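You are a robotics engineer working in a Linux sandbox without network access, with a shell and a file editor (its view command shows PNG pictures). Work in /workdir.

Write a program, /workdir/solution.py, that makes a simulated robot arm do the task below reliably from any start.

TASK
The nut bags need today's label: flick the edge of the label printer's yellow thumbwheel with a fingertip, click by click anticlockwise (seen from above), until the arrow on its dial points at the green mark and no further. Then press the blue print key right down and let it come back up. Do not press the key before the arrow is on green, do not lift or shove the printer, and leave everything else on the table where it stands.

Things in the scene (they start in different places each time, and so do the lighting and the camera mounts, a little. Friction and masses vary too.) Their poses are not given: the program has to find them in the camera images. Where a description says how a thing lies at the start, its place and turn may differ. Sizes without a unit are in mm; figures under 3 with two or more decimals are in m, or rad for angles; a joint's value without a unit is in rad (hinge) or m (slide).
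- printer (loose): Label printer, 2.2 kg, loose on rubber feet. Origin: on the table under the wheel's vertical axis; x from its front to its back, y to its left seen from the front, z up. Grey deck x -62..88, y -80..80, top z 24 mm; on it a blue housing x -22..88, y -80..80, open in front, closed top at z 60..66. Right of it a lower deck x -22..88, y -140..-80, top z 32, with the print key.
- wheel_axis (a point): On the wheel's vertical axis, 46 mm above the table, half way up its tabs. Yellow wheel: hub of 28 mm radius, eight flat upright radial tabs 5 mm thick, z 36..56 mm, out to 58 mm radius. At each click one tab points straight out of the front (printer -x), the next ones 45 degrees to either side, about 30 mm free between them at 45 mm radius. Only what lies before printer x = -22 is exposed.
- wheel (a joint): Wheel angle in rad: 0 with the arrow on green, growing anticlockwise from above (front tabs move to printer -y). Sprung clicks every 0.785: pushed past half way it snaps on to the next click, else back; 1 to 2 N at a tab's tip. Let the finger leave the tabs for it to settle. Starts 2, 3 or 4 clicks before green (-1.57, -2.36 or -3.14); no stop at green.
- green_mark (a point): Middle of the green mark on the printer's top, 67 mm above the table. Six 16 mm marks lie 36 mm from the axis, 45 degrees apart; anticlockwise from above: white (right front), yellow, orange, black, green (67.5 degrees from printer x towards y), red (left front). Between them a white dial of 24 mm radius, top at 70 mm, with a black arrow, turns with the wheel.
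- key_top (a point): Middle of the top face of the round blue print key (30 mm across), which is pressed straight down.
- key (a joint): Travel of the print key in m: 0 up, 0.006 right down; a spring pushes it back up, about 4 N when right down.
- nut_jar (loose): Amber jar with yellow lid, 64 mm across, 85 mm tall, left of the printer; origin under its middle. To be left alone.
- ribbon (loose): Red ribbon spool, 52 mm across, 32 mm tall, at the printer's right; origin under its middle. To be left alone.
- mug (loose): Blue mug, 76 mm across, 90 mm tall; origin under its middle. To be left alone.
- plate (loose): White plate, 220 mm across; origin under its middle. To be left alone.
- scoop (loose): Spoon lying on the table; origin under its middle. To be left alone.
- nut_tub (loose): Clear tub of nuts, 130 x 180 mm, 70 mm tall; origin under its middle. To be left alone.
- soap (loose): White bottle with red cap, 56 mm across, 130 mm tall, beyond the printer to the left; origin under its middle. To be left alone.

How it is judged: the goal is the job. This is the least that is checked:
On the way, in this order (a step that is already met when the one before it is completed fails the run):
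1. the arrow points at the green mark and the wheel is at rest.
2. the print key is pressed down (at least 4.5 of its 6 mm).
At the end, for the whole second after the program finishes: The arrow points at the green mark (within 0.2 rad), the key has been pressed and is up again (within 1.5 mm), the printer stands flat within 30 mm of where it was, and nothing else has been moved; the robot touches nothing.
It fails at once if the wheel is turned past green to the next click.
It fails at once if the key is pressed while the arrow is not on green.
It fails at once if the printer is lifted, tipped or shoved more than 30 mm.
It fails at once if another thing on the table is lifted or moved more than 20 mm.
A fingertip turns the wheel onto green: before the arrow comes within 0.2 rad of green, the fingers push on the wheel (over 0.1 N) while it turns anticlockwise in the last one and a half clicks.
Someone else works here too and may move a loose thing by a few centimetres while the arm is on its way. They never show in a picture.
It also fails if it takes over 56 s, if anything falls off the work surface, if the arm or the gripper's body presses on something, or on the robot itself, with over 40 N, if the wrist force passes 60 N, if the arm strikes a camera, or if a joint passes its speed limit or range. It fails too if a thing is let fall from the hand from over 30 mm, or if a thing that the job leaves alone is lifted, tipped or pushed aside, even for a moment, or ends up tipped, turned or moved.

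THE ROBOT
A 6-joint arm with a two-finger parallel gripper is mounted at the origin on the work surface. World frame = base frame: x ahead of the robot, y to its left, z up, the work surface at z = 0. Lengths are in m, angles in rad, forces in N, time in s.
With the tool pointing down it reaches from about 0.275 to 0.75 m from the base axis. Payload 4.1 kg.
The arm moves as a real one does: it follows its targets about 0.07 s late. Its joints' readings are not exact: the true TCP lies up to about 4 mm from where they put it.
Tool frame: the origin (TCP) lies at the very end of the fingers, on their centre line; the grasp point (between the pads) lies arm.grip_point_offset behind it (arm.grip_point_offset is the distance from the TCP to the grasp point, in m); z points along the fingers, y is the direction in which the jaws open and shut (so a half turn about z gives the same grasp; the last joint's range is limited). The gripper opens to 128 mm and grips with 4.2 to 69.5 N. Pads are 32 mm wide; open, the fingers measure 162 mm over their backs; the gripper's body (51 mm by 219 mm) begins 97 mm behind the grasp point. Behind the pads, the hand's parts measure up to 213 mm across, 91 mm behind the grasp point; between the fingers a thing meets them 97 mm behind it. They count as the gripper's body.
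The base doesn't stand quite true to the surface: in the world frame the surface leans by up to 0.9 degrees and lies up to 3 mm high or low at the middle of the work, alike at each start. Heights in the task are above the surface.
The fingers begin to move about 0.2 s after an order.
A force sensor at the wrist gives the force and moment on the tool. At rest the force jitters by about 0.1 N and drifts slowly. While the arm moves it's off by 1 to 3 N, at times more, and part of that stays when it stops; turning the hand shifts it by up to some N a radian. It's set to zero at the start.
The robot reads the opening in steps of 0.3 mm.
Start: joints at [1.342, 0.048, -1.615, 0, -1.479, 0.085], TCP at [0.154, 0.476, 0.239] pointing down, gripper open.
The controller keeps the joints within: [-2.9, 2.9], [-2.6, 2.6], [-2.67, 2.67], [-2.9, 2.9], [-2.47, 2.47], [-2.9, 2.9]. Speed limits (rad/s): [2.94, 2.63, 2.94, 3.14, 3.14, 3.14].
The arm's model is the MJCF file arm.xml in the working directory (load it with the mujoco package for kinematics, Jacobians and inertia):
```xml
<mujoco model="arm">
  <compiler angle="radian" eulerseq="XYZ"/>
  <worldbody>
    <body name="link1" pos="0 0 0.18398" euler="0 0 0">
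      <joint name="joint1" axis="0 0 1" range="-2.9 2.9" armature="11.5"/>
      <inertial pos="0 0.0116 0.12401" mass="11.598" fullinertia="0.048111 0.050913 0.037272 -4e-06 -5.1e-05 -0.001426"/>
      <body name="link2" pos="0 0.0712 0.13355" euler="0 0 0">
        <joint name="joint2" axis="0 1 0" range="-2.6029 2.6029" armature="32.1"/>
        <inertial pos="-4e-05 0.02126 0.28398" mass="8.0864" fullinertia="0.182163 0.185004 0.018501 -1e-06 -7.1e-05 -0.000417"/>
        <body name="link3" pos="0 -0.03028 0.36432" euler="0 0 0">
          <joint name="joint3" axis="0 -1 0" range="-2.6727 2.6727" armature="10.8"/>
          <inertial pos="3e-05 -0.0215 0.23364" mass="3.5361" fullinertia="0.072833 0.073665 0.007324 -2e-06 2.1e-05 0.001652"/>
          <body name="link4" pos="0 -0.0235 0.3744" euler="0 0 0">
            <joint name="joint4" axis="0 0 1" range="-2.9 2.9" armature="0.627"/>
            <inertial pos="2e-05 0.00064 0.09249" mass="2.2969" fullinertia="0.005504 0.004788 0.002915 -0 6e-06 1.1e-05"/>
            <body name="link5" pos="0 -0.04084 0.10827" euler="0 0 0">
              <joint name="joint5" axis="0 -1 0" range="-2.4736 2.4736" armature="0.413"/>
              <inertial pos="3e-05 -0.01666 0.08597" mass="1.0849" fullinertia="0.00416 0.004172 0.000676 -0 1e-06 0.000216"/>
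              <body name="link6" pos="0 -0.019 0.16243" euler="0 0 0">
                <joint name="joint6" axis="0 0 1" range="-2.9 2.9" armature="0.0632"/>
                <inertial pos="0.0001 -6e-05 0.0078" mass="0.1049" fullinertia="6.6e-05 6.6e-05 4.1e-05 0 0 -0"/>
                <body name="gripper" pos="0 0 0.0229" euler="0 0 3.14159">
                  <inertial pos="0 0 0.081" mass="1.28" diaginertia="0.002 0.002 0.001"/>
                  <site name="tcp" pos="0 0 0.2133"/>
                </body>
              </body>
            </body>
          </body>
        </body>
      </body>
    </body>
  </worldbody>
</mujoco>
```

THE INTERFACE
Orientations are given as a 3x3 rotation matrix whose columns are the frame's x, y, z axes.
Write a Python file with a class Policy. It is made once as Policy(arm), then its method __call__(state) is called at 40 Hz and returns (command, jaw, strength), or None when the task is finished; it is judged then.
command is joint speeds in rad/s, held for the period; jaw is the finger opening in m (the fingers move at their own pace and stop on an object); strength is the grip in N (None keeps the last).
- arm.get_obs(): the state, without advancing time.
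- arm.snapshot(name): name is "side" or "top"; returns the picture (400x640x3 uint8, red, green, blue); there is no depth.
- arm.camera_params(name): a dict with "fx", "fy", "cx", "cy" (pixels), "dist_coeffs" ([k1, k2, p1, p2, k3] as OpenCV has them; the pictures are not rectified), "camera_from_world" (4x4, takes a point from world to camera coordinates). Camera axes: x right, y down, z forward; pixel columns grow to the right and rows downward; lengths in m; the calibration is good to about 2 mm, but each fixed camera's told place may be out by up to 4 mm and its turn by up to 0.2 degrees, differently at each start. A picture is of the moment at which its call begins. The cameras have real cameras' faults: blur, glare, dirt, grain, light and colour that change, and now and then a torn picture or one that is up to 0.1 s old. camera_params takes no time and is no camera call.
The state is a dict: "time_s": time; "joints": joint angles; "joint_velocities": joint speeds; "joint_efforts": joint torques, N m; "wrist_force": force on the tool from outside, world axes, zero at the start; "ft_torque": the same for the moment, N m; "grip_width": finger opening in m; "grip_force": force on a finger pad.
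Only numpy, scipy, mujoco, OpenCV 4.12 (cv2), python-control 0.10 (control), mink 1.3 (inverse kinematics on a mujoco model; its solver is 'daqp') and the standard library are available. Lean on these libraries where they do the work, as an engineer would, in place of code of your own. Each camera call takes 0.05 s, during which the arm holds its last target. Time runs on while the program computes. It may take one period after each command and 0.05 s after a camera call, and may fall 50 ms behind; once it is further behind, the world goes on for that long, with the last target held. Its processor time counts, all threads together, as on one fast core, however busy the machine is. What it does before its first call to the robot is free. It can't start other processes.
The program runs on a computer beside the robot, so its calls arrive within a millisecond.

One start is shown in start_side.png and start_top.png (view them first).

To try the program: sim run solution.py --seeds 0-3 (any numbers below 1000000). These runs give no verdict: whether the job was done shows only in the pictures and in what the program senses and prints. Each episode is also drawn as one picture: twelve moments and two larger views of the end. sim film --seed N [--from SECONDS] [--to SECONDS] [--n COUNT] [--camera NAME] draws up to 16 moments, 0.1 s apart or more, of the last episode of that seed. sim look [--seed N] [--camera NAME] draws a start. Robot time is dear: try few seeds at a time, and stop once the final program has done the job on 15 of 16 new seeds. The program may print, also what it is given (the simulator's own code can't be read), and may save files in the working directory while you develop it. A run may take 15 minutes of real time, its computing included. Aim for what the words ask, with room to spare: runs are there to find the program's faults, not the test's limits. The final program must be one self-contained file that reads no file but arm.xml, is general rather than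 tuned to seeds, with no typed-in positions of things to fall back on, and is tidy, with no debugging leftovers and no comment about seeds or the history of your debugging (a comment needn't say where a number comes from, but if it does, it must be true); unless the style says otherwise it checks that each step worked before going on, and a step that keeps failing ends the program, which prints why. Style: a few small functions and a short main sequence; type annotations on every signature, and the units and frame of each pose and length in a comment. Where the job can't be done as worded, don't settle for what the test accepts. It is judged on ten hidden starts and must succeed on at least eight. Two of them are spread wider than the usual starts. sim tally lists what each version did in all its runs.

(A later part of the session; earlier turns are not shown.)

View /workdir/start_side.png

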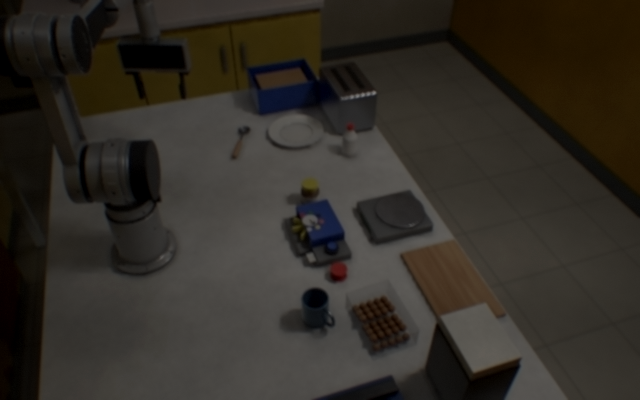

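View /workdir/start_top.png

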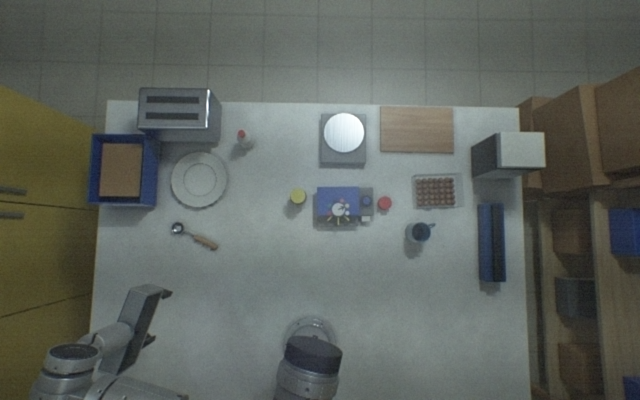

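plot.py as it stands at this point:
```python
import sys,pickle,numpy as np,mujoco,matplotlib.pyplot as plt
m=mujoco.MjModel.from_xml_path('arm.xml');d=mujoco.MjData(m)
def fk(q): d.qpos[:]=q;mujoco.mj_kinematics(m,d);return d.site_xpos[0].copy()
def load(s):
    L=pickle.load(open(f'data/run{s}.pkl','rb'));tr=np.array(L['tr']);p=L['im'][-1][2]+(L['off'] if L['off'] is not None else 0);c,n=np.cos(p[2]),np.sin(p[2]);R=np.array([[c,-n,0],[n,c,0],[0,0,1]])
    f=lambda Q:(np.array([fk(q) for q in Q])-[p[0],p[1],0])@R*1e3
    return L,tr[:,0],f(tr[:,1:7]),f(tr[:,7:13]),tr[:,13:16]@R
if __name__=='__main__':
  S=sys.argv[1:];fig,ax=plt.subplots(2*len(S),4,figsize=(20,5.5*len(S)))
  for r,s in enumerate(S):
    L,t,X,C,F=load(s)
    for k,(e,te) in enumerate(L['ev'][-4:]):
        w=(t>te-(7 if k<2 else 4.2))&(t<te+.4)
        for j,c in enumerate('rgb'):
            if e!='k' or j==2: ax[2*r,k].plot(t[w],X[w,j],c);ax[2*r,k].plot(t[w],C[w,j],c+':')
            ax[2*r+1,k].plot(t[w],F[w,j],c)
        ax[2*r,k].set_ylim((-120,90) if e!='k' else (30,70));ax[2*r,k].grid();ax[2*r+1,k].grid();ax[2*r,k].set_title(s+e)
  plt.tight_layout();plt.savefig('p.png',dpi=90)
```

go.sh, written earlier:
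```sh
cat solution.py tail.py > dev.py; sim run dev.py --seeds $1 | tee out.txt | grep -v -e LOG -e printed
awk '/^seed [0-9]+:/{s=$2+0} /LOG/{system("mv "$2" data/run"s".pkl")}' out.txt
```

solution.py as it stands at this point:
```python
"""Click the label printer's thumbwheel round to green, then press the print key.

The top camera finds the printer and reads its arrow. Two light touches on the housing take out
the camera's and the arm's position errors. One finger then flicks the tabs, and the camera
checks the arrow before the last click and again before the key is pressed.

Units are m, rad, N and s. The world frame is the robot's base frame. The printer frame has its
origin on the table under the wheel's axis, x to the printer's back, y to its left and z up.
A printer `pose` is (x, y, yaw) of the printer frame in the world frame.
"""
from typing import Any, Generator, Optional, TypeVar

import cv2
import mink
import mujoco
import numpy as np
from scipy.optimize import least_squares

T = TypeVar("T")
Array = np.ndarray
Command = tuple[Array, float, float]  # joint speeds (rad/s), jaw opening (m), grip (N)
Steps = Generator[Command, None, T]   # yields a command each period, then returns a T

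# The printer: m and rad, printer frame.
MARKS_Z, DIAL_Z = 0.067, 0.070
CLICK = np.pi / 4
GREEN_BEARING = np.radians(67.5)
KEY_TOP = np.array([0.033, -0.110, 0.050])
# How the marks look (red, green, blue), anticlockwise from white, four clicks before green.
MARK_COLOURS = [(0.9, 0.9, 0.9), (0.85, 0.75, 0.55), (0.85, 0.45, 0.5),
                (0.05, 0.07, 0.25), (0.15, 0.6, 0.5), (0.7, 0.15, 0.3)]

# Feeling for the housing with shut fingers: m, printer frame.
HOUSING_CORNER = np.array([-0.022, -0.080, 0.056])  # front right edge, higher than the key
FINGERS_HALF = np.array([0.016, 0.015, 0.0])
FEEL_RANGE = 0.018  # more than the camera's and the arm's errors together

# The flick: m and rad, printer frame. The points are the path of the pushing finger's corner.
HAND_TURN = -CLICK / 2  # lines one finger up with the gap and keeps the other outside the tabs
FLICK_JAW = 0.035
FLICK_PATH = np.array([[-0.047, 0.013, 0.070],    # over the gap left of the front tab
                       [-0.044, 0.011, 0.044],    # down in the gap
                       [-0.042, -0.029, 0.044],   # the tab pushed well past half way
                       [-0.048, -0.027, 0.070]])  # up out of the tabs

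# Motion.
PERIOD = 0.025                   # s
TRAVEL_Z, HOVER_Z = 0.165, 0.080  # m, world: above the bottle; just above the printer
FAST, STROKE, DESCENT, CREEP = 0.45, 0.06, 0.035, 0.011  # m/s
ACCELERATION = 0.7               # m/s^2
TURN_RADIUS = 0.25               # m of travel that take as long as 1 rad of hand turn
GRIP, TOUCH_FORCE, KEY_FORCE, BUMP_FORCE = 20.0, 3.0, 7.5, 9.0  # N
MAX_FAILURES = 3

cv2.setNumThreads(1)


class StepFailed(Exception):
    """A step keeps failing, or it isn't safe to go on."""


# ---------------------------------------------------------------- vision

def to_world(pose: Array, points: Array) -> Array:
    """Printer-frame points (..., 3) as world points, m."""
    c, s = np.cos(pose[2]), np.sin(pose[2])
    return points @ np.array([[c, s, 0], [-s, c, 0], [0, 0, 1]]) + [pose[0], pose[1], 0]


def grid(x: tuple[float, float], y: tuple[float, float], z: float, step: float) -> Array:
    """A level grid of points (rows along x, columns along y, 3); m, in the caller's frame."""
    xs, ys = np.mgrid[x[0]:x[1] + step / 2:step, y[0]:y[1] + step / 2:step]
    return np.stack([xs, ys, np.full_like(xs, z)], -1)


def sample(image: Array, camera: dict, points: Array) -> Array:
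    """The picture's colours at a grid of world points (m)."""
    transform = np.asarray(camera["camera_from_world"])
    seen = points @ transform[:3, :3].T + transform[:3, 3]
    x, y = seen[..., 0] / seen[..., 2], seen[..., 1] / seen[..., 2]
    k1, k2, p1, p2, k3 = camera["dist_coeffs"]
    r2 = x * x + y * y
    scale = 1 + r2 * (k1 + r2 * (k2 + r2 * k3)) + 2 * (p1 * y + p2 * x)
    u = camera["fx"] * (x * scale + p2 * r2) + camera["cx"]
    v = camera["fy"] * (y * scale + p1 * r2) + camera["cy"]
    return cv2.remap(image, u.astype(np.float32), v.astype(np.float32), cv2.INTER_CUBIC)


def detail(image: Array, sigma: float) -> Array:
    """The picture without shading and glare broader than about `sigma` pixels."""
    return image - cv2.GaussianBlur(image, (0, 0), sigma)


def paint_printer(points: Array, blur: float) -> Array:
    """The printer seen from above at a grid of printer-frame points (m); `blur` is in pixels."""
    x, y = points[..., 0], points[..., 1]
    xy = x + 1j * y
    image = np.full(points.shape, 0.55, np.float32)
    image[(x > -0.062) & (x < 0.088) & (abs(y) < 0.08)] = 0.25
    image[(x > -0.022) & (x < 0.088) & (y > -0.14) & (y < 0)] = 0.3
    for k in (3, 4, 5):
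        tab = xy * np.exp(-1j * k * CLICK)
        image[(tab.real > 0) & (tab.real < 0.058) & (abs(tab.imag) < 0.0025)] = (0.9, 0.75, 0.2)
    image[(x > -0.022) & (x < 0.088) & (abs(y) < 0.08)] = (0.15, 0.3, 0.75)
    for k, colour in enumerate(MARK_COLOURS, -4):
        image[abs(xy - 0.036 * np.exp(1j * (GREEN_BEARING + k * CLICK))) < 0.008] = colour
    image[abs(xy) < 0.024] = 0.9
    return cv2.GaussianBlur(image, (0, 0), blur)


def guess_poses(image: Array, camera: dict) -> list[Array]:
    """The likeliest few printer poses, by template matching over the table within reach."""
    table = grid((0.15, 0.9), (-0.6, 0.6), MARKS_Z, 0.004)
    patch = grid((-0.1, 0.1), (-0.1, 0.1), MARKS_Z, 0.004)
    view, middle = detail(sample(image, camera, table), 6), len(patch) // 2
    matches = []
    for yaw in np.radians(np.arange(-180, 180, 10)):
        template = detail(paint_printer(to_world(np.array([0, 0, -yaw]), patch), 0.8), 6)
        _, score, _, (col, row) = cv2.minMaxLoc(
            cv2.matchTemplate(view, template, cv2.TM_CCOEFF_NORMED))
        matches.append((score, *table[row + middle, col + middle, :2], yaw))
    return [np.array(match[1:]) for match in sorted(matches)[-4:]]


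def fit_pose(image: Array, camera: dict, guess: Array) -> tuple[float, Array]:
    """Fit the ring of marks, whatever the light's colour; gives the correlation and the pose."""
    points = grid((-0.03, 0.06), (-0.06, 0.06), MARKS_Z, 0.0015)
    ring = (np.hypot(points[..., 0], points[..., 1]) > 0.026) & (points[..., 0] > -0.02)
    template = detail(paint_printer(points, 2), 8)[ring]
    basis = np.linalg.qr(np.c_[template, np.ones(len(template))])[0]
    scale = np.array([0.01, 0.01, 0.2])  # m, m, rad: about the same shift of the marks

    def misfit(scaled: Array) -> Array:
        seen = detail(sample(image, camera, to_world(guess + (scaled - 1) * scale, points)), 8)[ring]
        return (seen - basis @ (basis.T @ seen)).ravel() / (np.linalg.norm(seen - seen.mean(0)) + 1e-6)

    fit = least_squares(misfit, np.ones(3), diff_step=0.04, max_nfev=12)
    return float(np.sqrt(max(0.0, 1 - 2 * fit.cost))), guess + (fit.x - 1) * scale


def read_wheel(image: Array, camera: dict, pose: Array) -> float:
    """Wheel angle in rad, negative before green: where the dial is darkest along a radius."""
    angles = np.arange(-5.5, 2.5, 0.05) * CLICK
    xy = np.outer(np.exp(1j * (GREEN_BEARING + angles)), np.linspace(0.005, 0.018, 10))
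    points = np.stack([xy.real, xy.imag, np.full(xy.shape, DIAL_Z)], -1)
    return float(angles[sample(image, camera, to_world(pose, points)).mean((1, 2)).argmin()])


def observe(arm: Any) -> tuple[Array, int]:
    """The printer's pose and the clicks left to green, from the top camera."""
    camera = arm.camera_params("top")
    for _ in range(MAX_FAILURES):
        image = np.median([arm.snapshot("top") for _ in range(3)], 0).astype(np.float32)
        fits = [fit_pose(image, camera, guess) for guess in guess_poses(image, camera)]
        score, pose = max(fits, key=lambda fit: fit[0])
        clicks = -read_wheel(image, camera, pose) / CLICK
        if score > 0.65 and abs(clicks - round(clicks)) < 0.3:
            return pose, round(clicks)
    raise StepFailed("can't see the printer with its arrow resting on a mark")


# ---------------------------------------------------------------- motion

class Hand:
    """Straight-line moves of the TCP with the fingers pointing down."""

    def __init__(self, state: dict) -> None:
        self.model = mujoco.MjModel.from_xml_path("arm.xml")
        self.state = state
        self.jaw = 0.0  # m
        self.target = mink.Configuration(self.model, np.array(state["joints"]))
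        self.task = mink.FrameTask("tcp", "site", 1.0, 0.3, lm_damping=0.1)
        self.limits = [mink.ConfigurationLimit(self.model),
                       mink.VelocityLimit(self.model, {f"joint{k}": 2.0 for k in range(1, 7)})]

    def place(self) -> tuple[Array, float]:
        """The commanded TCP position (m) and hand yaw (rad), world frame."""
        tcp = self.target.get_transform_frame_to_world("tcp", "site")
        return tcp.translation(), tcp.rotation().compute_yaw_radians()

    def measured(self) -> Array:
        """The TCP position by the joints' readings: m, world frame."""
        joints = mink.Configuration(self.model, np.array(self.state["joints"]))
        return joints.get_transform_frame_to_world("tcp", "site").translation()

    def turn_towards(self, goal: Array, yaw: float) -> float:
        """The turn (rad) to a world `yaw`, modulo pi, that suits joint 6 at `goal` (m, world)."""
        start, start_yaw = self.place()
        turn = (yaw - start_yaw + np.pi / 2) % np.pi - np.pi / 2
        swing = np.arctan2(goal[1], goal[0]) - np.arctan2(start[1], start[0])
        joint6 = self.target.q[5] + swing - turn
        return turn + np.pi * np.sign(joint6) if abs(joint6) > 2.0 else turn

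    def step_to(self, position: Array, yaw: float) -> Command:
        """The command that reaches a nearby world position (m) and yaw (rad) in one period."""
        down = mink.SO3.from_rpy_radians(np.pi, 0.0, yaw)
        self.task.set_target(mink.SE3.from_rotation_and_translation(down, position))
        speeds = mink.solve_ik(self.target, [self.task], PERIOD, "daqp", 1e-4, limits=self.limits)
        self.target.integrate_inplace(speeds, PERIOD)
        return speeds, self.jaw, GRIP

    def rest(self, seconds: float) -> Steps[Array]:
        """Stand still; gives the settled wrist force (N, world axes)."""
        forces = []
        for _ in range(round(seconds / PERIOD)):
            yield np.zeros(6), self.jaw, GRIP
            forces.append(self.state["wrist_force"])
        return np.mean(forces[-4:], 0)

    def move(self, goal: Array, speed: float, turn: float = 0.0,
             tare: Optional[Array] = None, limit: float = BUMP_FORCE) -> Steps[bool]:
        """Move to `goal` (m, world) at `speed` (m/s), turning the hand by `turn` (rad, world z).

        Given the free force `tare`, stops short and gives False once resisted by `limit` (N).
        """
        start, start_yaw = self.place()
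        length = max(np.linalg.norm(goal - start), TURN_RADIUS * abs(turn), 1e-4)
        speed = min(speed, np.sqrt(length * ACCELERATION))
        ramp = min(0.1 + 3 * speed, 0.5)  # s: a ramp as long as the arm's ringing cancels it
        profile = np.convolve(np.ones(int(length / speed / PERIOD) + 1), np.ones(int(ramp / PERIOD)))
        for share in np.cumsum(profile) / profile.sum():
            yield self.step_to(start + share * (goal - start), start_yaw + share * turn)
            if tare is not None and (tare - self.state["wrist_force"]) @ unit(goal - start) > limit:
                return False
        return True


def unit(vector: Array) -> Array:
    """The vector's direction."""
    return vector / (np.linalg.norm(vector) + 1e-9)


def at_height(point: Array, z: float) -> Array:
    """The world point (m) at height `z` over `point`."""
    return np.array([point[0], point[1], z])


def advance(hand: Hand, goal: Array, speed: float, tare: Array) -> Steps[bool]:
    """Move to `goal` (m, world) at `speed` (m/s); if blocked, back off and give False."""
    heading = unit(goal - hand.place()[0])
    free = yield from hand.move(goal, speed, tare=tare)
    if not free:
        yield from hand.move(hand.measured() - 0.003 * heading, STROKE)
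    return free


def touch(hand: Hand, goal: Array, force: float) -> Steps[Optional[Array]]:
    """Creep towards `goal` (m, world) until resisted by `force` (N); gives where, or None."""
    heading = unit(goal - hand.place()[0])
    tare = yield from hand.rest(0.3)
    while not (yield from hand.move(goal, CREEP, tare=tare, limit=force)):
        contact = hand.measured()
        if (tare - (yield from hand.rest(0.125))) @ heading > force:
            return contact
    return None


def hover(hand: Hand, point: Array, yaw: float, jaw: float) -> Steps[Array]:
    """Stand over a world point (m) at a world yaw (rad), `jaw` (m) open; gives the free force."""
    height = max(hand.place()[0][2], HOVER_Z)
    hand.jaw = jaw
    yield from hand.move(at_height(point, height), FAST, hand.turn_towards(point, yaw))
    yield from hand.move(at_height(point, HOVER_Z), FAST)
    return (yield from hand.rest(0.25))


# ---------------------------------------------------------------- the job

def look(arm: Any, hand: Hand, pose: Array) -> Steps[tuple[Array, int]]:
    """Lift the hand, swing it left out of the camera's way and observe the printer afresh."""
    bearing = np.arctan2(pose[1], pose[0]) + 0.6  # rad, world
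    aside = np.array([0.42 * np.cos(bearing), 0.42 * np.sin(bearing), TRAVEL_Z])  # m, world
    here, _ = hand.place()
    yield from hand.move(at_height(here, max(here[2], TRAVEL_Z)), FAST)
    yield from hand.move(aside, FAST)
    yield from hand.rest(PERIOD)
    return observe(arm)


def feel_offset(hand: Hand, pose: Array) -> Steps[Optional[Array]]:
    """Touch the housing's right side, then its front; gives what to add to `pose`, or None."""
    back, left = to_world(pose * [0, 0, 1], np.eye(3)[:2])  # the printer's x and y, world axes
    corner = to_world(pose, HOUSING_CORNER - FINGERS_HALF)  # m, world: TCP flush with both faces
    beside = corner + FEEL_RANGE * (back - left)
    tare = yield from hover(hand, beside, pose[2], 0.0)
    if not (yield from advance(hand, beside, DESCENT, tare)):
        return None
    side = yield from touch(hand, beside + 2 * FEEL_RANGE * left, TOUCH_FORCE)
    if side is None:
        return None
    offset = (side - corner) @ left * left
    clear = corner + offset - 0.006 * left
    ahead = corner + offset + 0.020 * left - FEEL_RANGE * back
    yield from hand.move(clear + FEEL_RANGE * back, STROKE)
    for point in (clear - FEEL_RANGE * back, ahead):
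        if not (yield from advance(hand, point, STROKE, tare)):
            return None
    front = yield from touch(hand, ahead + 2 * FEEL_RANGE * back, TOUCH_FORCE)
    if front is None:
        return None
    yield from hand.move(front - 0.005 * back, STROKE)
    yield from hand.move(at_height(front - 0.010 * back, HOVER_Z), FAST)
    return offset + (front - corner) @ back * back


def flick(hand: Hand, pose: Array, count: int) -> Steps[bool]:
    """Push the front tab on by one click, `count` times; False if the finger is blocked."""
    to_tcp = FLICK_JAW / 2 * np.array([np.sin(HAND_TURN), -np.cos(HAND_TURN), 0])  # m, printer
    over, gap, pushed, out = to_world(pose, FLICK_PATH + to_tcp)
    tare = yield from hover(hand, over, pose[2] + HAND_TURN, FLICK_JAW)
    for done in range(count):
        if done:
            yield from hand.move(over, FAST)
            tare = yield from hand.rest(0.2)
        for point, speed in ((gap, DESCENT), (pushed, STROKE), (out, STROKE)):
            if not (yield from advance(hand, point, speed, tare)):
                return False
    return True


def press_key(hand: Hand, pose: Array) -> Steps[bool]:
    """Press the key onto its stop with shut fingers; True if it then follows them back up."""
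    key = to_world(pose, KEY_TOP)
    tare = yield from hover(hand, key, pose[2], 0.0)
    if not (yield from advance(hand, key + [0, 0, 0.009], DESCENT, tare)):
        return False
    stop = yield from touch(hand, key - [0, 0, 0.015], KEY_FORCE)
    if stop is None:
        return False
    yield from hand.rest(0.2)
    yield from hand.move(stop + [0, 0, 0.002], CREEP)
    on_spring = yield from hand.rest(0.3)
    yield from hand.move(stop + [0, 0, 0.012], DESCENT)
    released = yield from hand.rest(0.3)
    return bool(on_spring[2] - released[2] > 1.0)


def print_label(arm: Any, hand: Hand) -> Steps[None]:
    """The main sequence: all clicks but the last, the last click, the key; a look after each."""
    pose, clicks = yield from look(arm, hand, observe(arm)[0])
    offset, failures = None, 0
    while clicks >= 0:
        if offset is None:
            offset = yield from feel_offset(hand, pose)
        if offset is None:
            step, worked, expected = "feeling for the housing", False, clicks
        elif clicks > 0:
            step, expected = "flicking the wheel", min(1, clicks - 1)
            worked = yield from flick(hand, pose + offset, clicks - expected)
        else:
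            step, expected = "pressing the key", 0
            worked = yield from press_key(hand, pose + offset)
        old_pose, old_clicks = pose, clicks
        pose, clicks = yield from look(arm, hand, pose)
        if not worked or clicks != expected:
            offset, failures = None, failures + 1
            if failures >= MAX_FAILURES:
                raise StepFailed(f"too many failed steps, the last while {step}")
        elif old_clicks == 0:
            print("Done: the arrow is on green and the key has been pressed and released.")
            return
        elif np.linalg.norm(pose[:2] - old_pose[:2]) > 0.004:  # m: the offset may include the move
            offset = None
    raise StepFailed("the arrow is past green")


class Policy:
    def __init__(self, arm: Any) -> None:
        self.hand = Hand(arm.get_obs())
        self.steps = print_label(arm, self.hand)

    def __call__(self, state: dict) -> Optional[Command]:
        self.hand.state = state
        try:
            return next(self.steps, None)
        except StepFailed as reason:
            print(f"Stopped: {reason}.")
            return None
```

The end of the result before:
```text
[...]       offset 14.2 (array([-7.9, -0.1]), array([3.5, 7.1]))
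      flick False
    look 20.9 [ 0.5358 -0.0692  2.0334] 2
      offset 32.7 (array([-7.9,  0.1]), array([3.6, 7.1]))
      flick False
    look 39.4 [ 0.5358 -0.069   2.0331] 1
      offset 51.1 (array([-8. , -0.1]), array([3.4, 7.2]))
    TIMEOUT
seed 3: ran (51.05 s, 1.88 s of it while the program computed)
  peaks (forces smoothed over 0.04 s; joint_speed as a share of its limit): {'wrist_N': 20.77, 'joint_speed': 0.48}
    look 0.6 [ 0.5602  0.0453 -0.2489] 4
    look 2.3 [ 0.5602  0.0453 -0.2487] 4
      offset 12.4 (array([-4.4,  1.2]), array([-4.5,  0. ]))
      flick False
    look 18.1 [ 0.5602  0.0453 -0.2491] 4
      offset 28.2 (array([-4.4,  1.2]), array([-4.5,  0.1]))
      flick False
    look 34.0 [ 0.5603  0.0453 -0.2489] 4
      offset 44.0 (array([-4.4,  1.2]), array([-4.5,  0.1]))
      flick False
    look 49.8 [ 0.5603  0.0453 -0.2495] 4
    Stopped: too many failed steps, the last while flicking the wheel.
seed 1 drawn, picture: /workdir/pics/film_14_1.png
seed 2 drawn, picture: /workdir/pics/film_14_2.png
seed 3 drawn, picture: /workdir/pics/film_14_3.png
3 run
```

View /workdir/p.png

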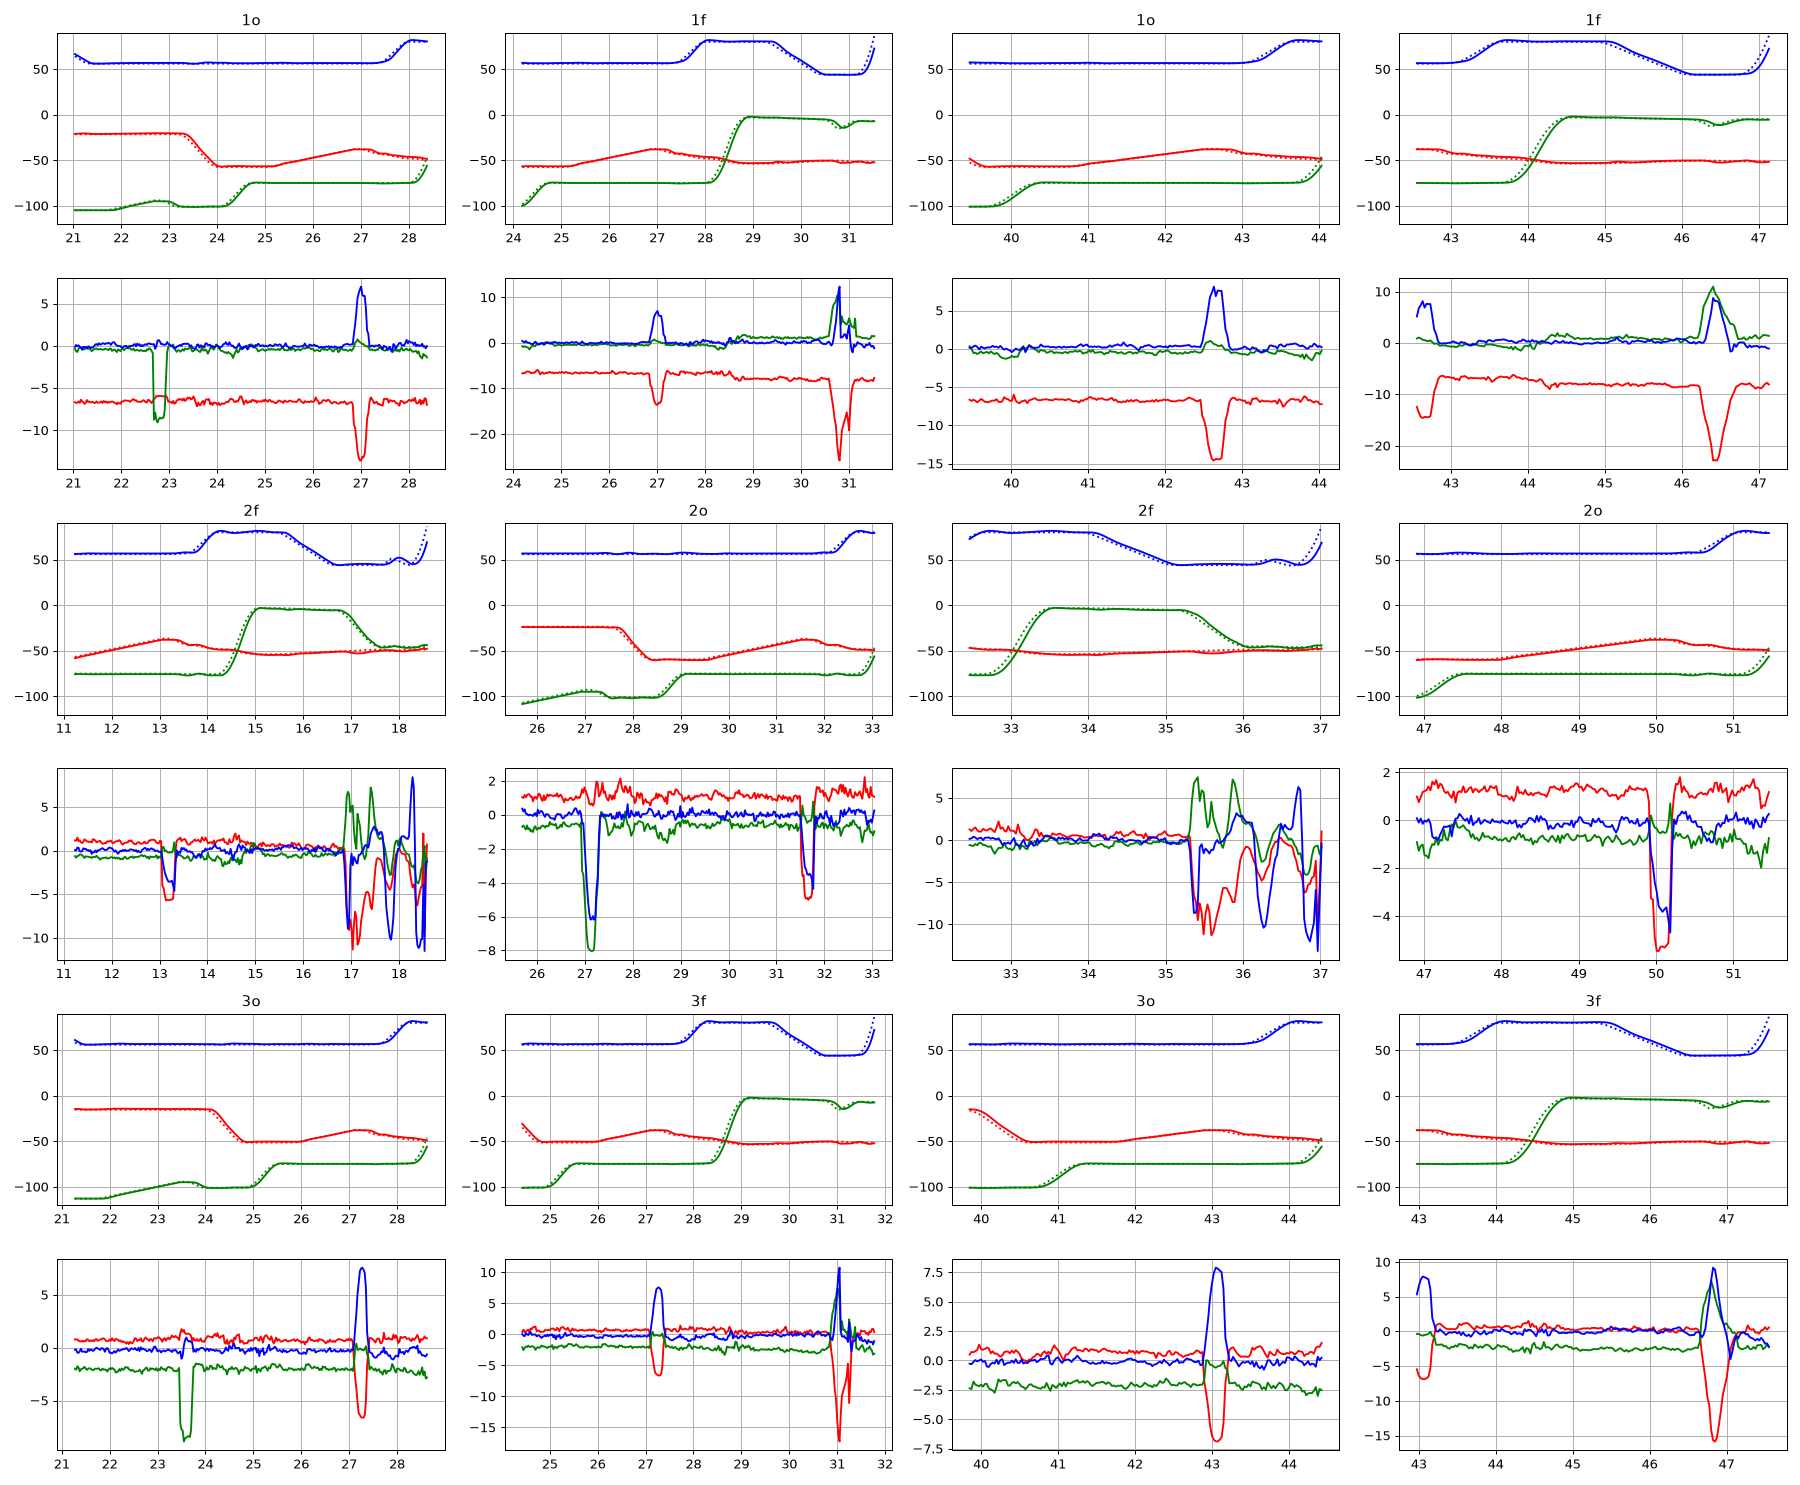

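```bash
cd /workdir; cat > ed.py <<'E'
s=open('solution.py').read()
def rep(a,b):
    global s
    assert a in s,a
    s=s.replace(a,b)
rep('''    to_tcp = FLICK_JAW / 2 * np.array([np.sin(HAND_TURN), -np.cos(HAND_TURN), 0])  # m, printer
    over, gap, pushed, out = to_world(pose, FLICK_PATH + to_tcp)
    tare = yield from hover(hand, over, pose[2] + HAND_TURN, FLICK_JAW)
''','''    yaw = pose[2] + HAND_TURN
    corner = rotated(np.array([FINGERS_HALF[0], FLICK_JAW / 2, 0]), yaw)  # m, world, from the TCP
    over, gap, pushed, out = to_world(pose, FLICK_PATH) - corner
    tare = yield from hover(hand, over, yaw, FLICK_JAW)
''')
rep('''def to_world(pose: Array, points: Array) -> Array:
    """Printer-frame points (..., 3) as world points, m."""
    c, s = np.cos(pose[2]), np.sin(pose[2])
    return points @ np.array([[c, s, 0], [-s, c, 0], [0, 0, 1]]) + [pose[0], pose[1], 0]
''','''def rotated(points: Array, yaw: float) -> Array:
    """Points (..., 3) turned by `yaw` (rad) about their frame's z."""
    c, s = np.cos(yaw), np.sin(yaw)
    return points @ np.array([[c, s, 0], [-s, c, 0], [0, 0, 1]])


def to_world(pose: Array, points: Array) -> Array:
    """Printer-frame points (..., 3) as world points, m."""
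    return rotated(points, pose[2]) + [pose[0], pose[1], 0]
''')
rep('to_world(np.array([0, 0, -yaw]), patch)','rotated(patch, -yaw)')
rep('to_world(pose * [0, 0, 1], np.eye(3)[:2])','rotated(np.eye(3)[:2], pose[2])')
rep('FAST, STROKE, DESCENT, CREEP = 0.45, 0.06, 0.035, 0.011','FAST, STROKE, DESCENT, FEEL, PRESS = 0.45, 0.07, 0.035, 0.016, 0.010')
rep('goal: Array, force: float) -> Steps[Optional[Array]]:\n    """Creep towards `goal` (m, world) until resisted by `force` (N); gives where, or None."""','goal: Array, speed: float, force: float) -> Steps[Optional[Array]]:\n    """Creep towards `goal` until resisted by `force` (N); gives where (m, world), or None."""')
rep('goal, CREEP, tare','goal, speed, tare');rep('left, TOUCH_FORCE','left, FEEL, TOUCH_FORCE');rep('back, TOUCH_FORCE','back, FEEL, TOUCH_FORCE');rep('], KEY_FORCE','], PRESS, KEY_FORCE');rep('CREEP','PRESS')
rep('''        if offset is None:
            offset = yield''','''        newly_felt = offset is None
        if newly_felt:
            offset = yield''')
a=s.index('        if not worked or clicks');b=s.index('    raise StepFailed("the arrow is past')
s=s[:a]+'''        worked = worked and clicks == expected
        if worked and old_clicks == 0:
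            print("Done: the arrow is on green and the key has been pressed and released.")
            return
        failures += not worked
        if failures >= MAX_FAILURES:
            raise StepFailed(f"too many failed steps, the last while {step}")
        moved = np.linalg.norm(pose[:2] - old_pose[:2]) > 0.004  # m
        if newly_felt and (moved or not worked):
            offset = None
'''+s[b:]
open('solution.py','w').write(s)
E
python3 ed.py; sh go.sh 1-3; python3 plot.py 1 2 3
```

View /workdir/p.png

```text
seed 1: ran (36.58 s, 1.91 s of it while the program computed)
  peaks (forces smoothed over 0.04 s; joint_speed as a share of its limit): {'wrist_N': 18.81, 'joint_speed': 0.45}
    look 0.5 [ 0.5567  0.0264 -0.1158] 2
    look 2.4 [ 0.5567  0.0262 -0.1124] 2
      offset 11.4 (array([ 0.5, -8.2]), array([ 1.4, -8.1]))
    look 18.0 [ 0.5569  0.0261 -0.1173] 1
    look 25.4 [ 0.557   0.0261 -0.1204] 0
      key True
    look 35.3 [ 0.5571  0.026  -0.1197] 0
    Done: the arrow is on green and the key has been pressed and released.
seed 2: ran (41.28 s, 1.9 s of it while the program computed)
  peaks (forces smoothed over 0.04 s; joint_speed as a share of its limit): {'wrist_N': 18.16, 'joint_speed': 0.55}
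    look 0.5 [ 0.5358 -0.0692  2.0332] 3
    look 2.5 [ 0.5359 -0.0693  2.036 ] 3
      offset 12.8 (array([-8., -0.]), array([3.5, 7.1]))
    look 22.8 [ 0.5359 -0.0691  2.033 ] 1
    look 30.7 [ 0.5359 -0.069   2.032 ] 0
      key True
    look 40.0 [ 0.5359 -0.069   2.0344] 0
    Done: the arrow is on green and the key has been pressed and released.
seed 3: ran (43.28 s, 1.93 s of it while the program computed)
  peaks (forces smoothed over 0.04 s; joint_speed as a share of its limit): {'wrist_N': 18.47, 'joint_speed': 0.45}
    look 0.6 [ 0.5602  0.0453 -0.2489] 4
    look 2.3 [ 0.5602  0.0453 -0.2487] 4
      offset 11.5 (array([-4.4,  1.2]), array([-4.5,  0. ]))
    look 24.7 [ 0.5602  0.0452 -0.2488] 1
    look 32.2 [ 0.5603  0.0451 -0.2549] 0
      key True
    look 42.0 [ 0.5603  0.0452 -0.2515] 0
    Done: the arrow is on green and the key has been pressed and released.
seed 1 drawn, picture: /workdir/pics/film_17_1.png
seed 2 drawn, picture: /workdir/pics/film_17_2.png
seed 3 drawn, picture: /workdir/pics/film_17_3.png
3 run
```

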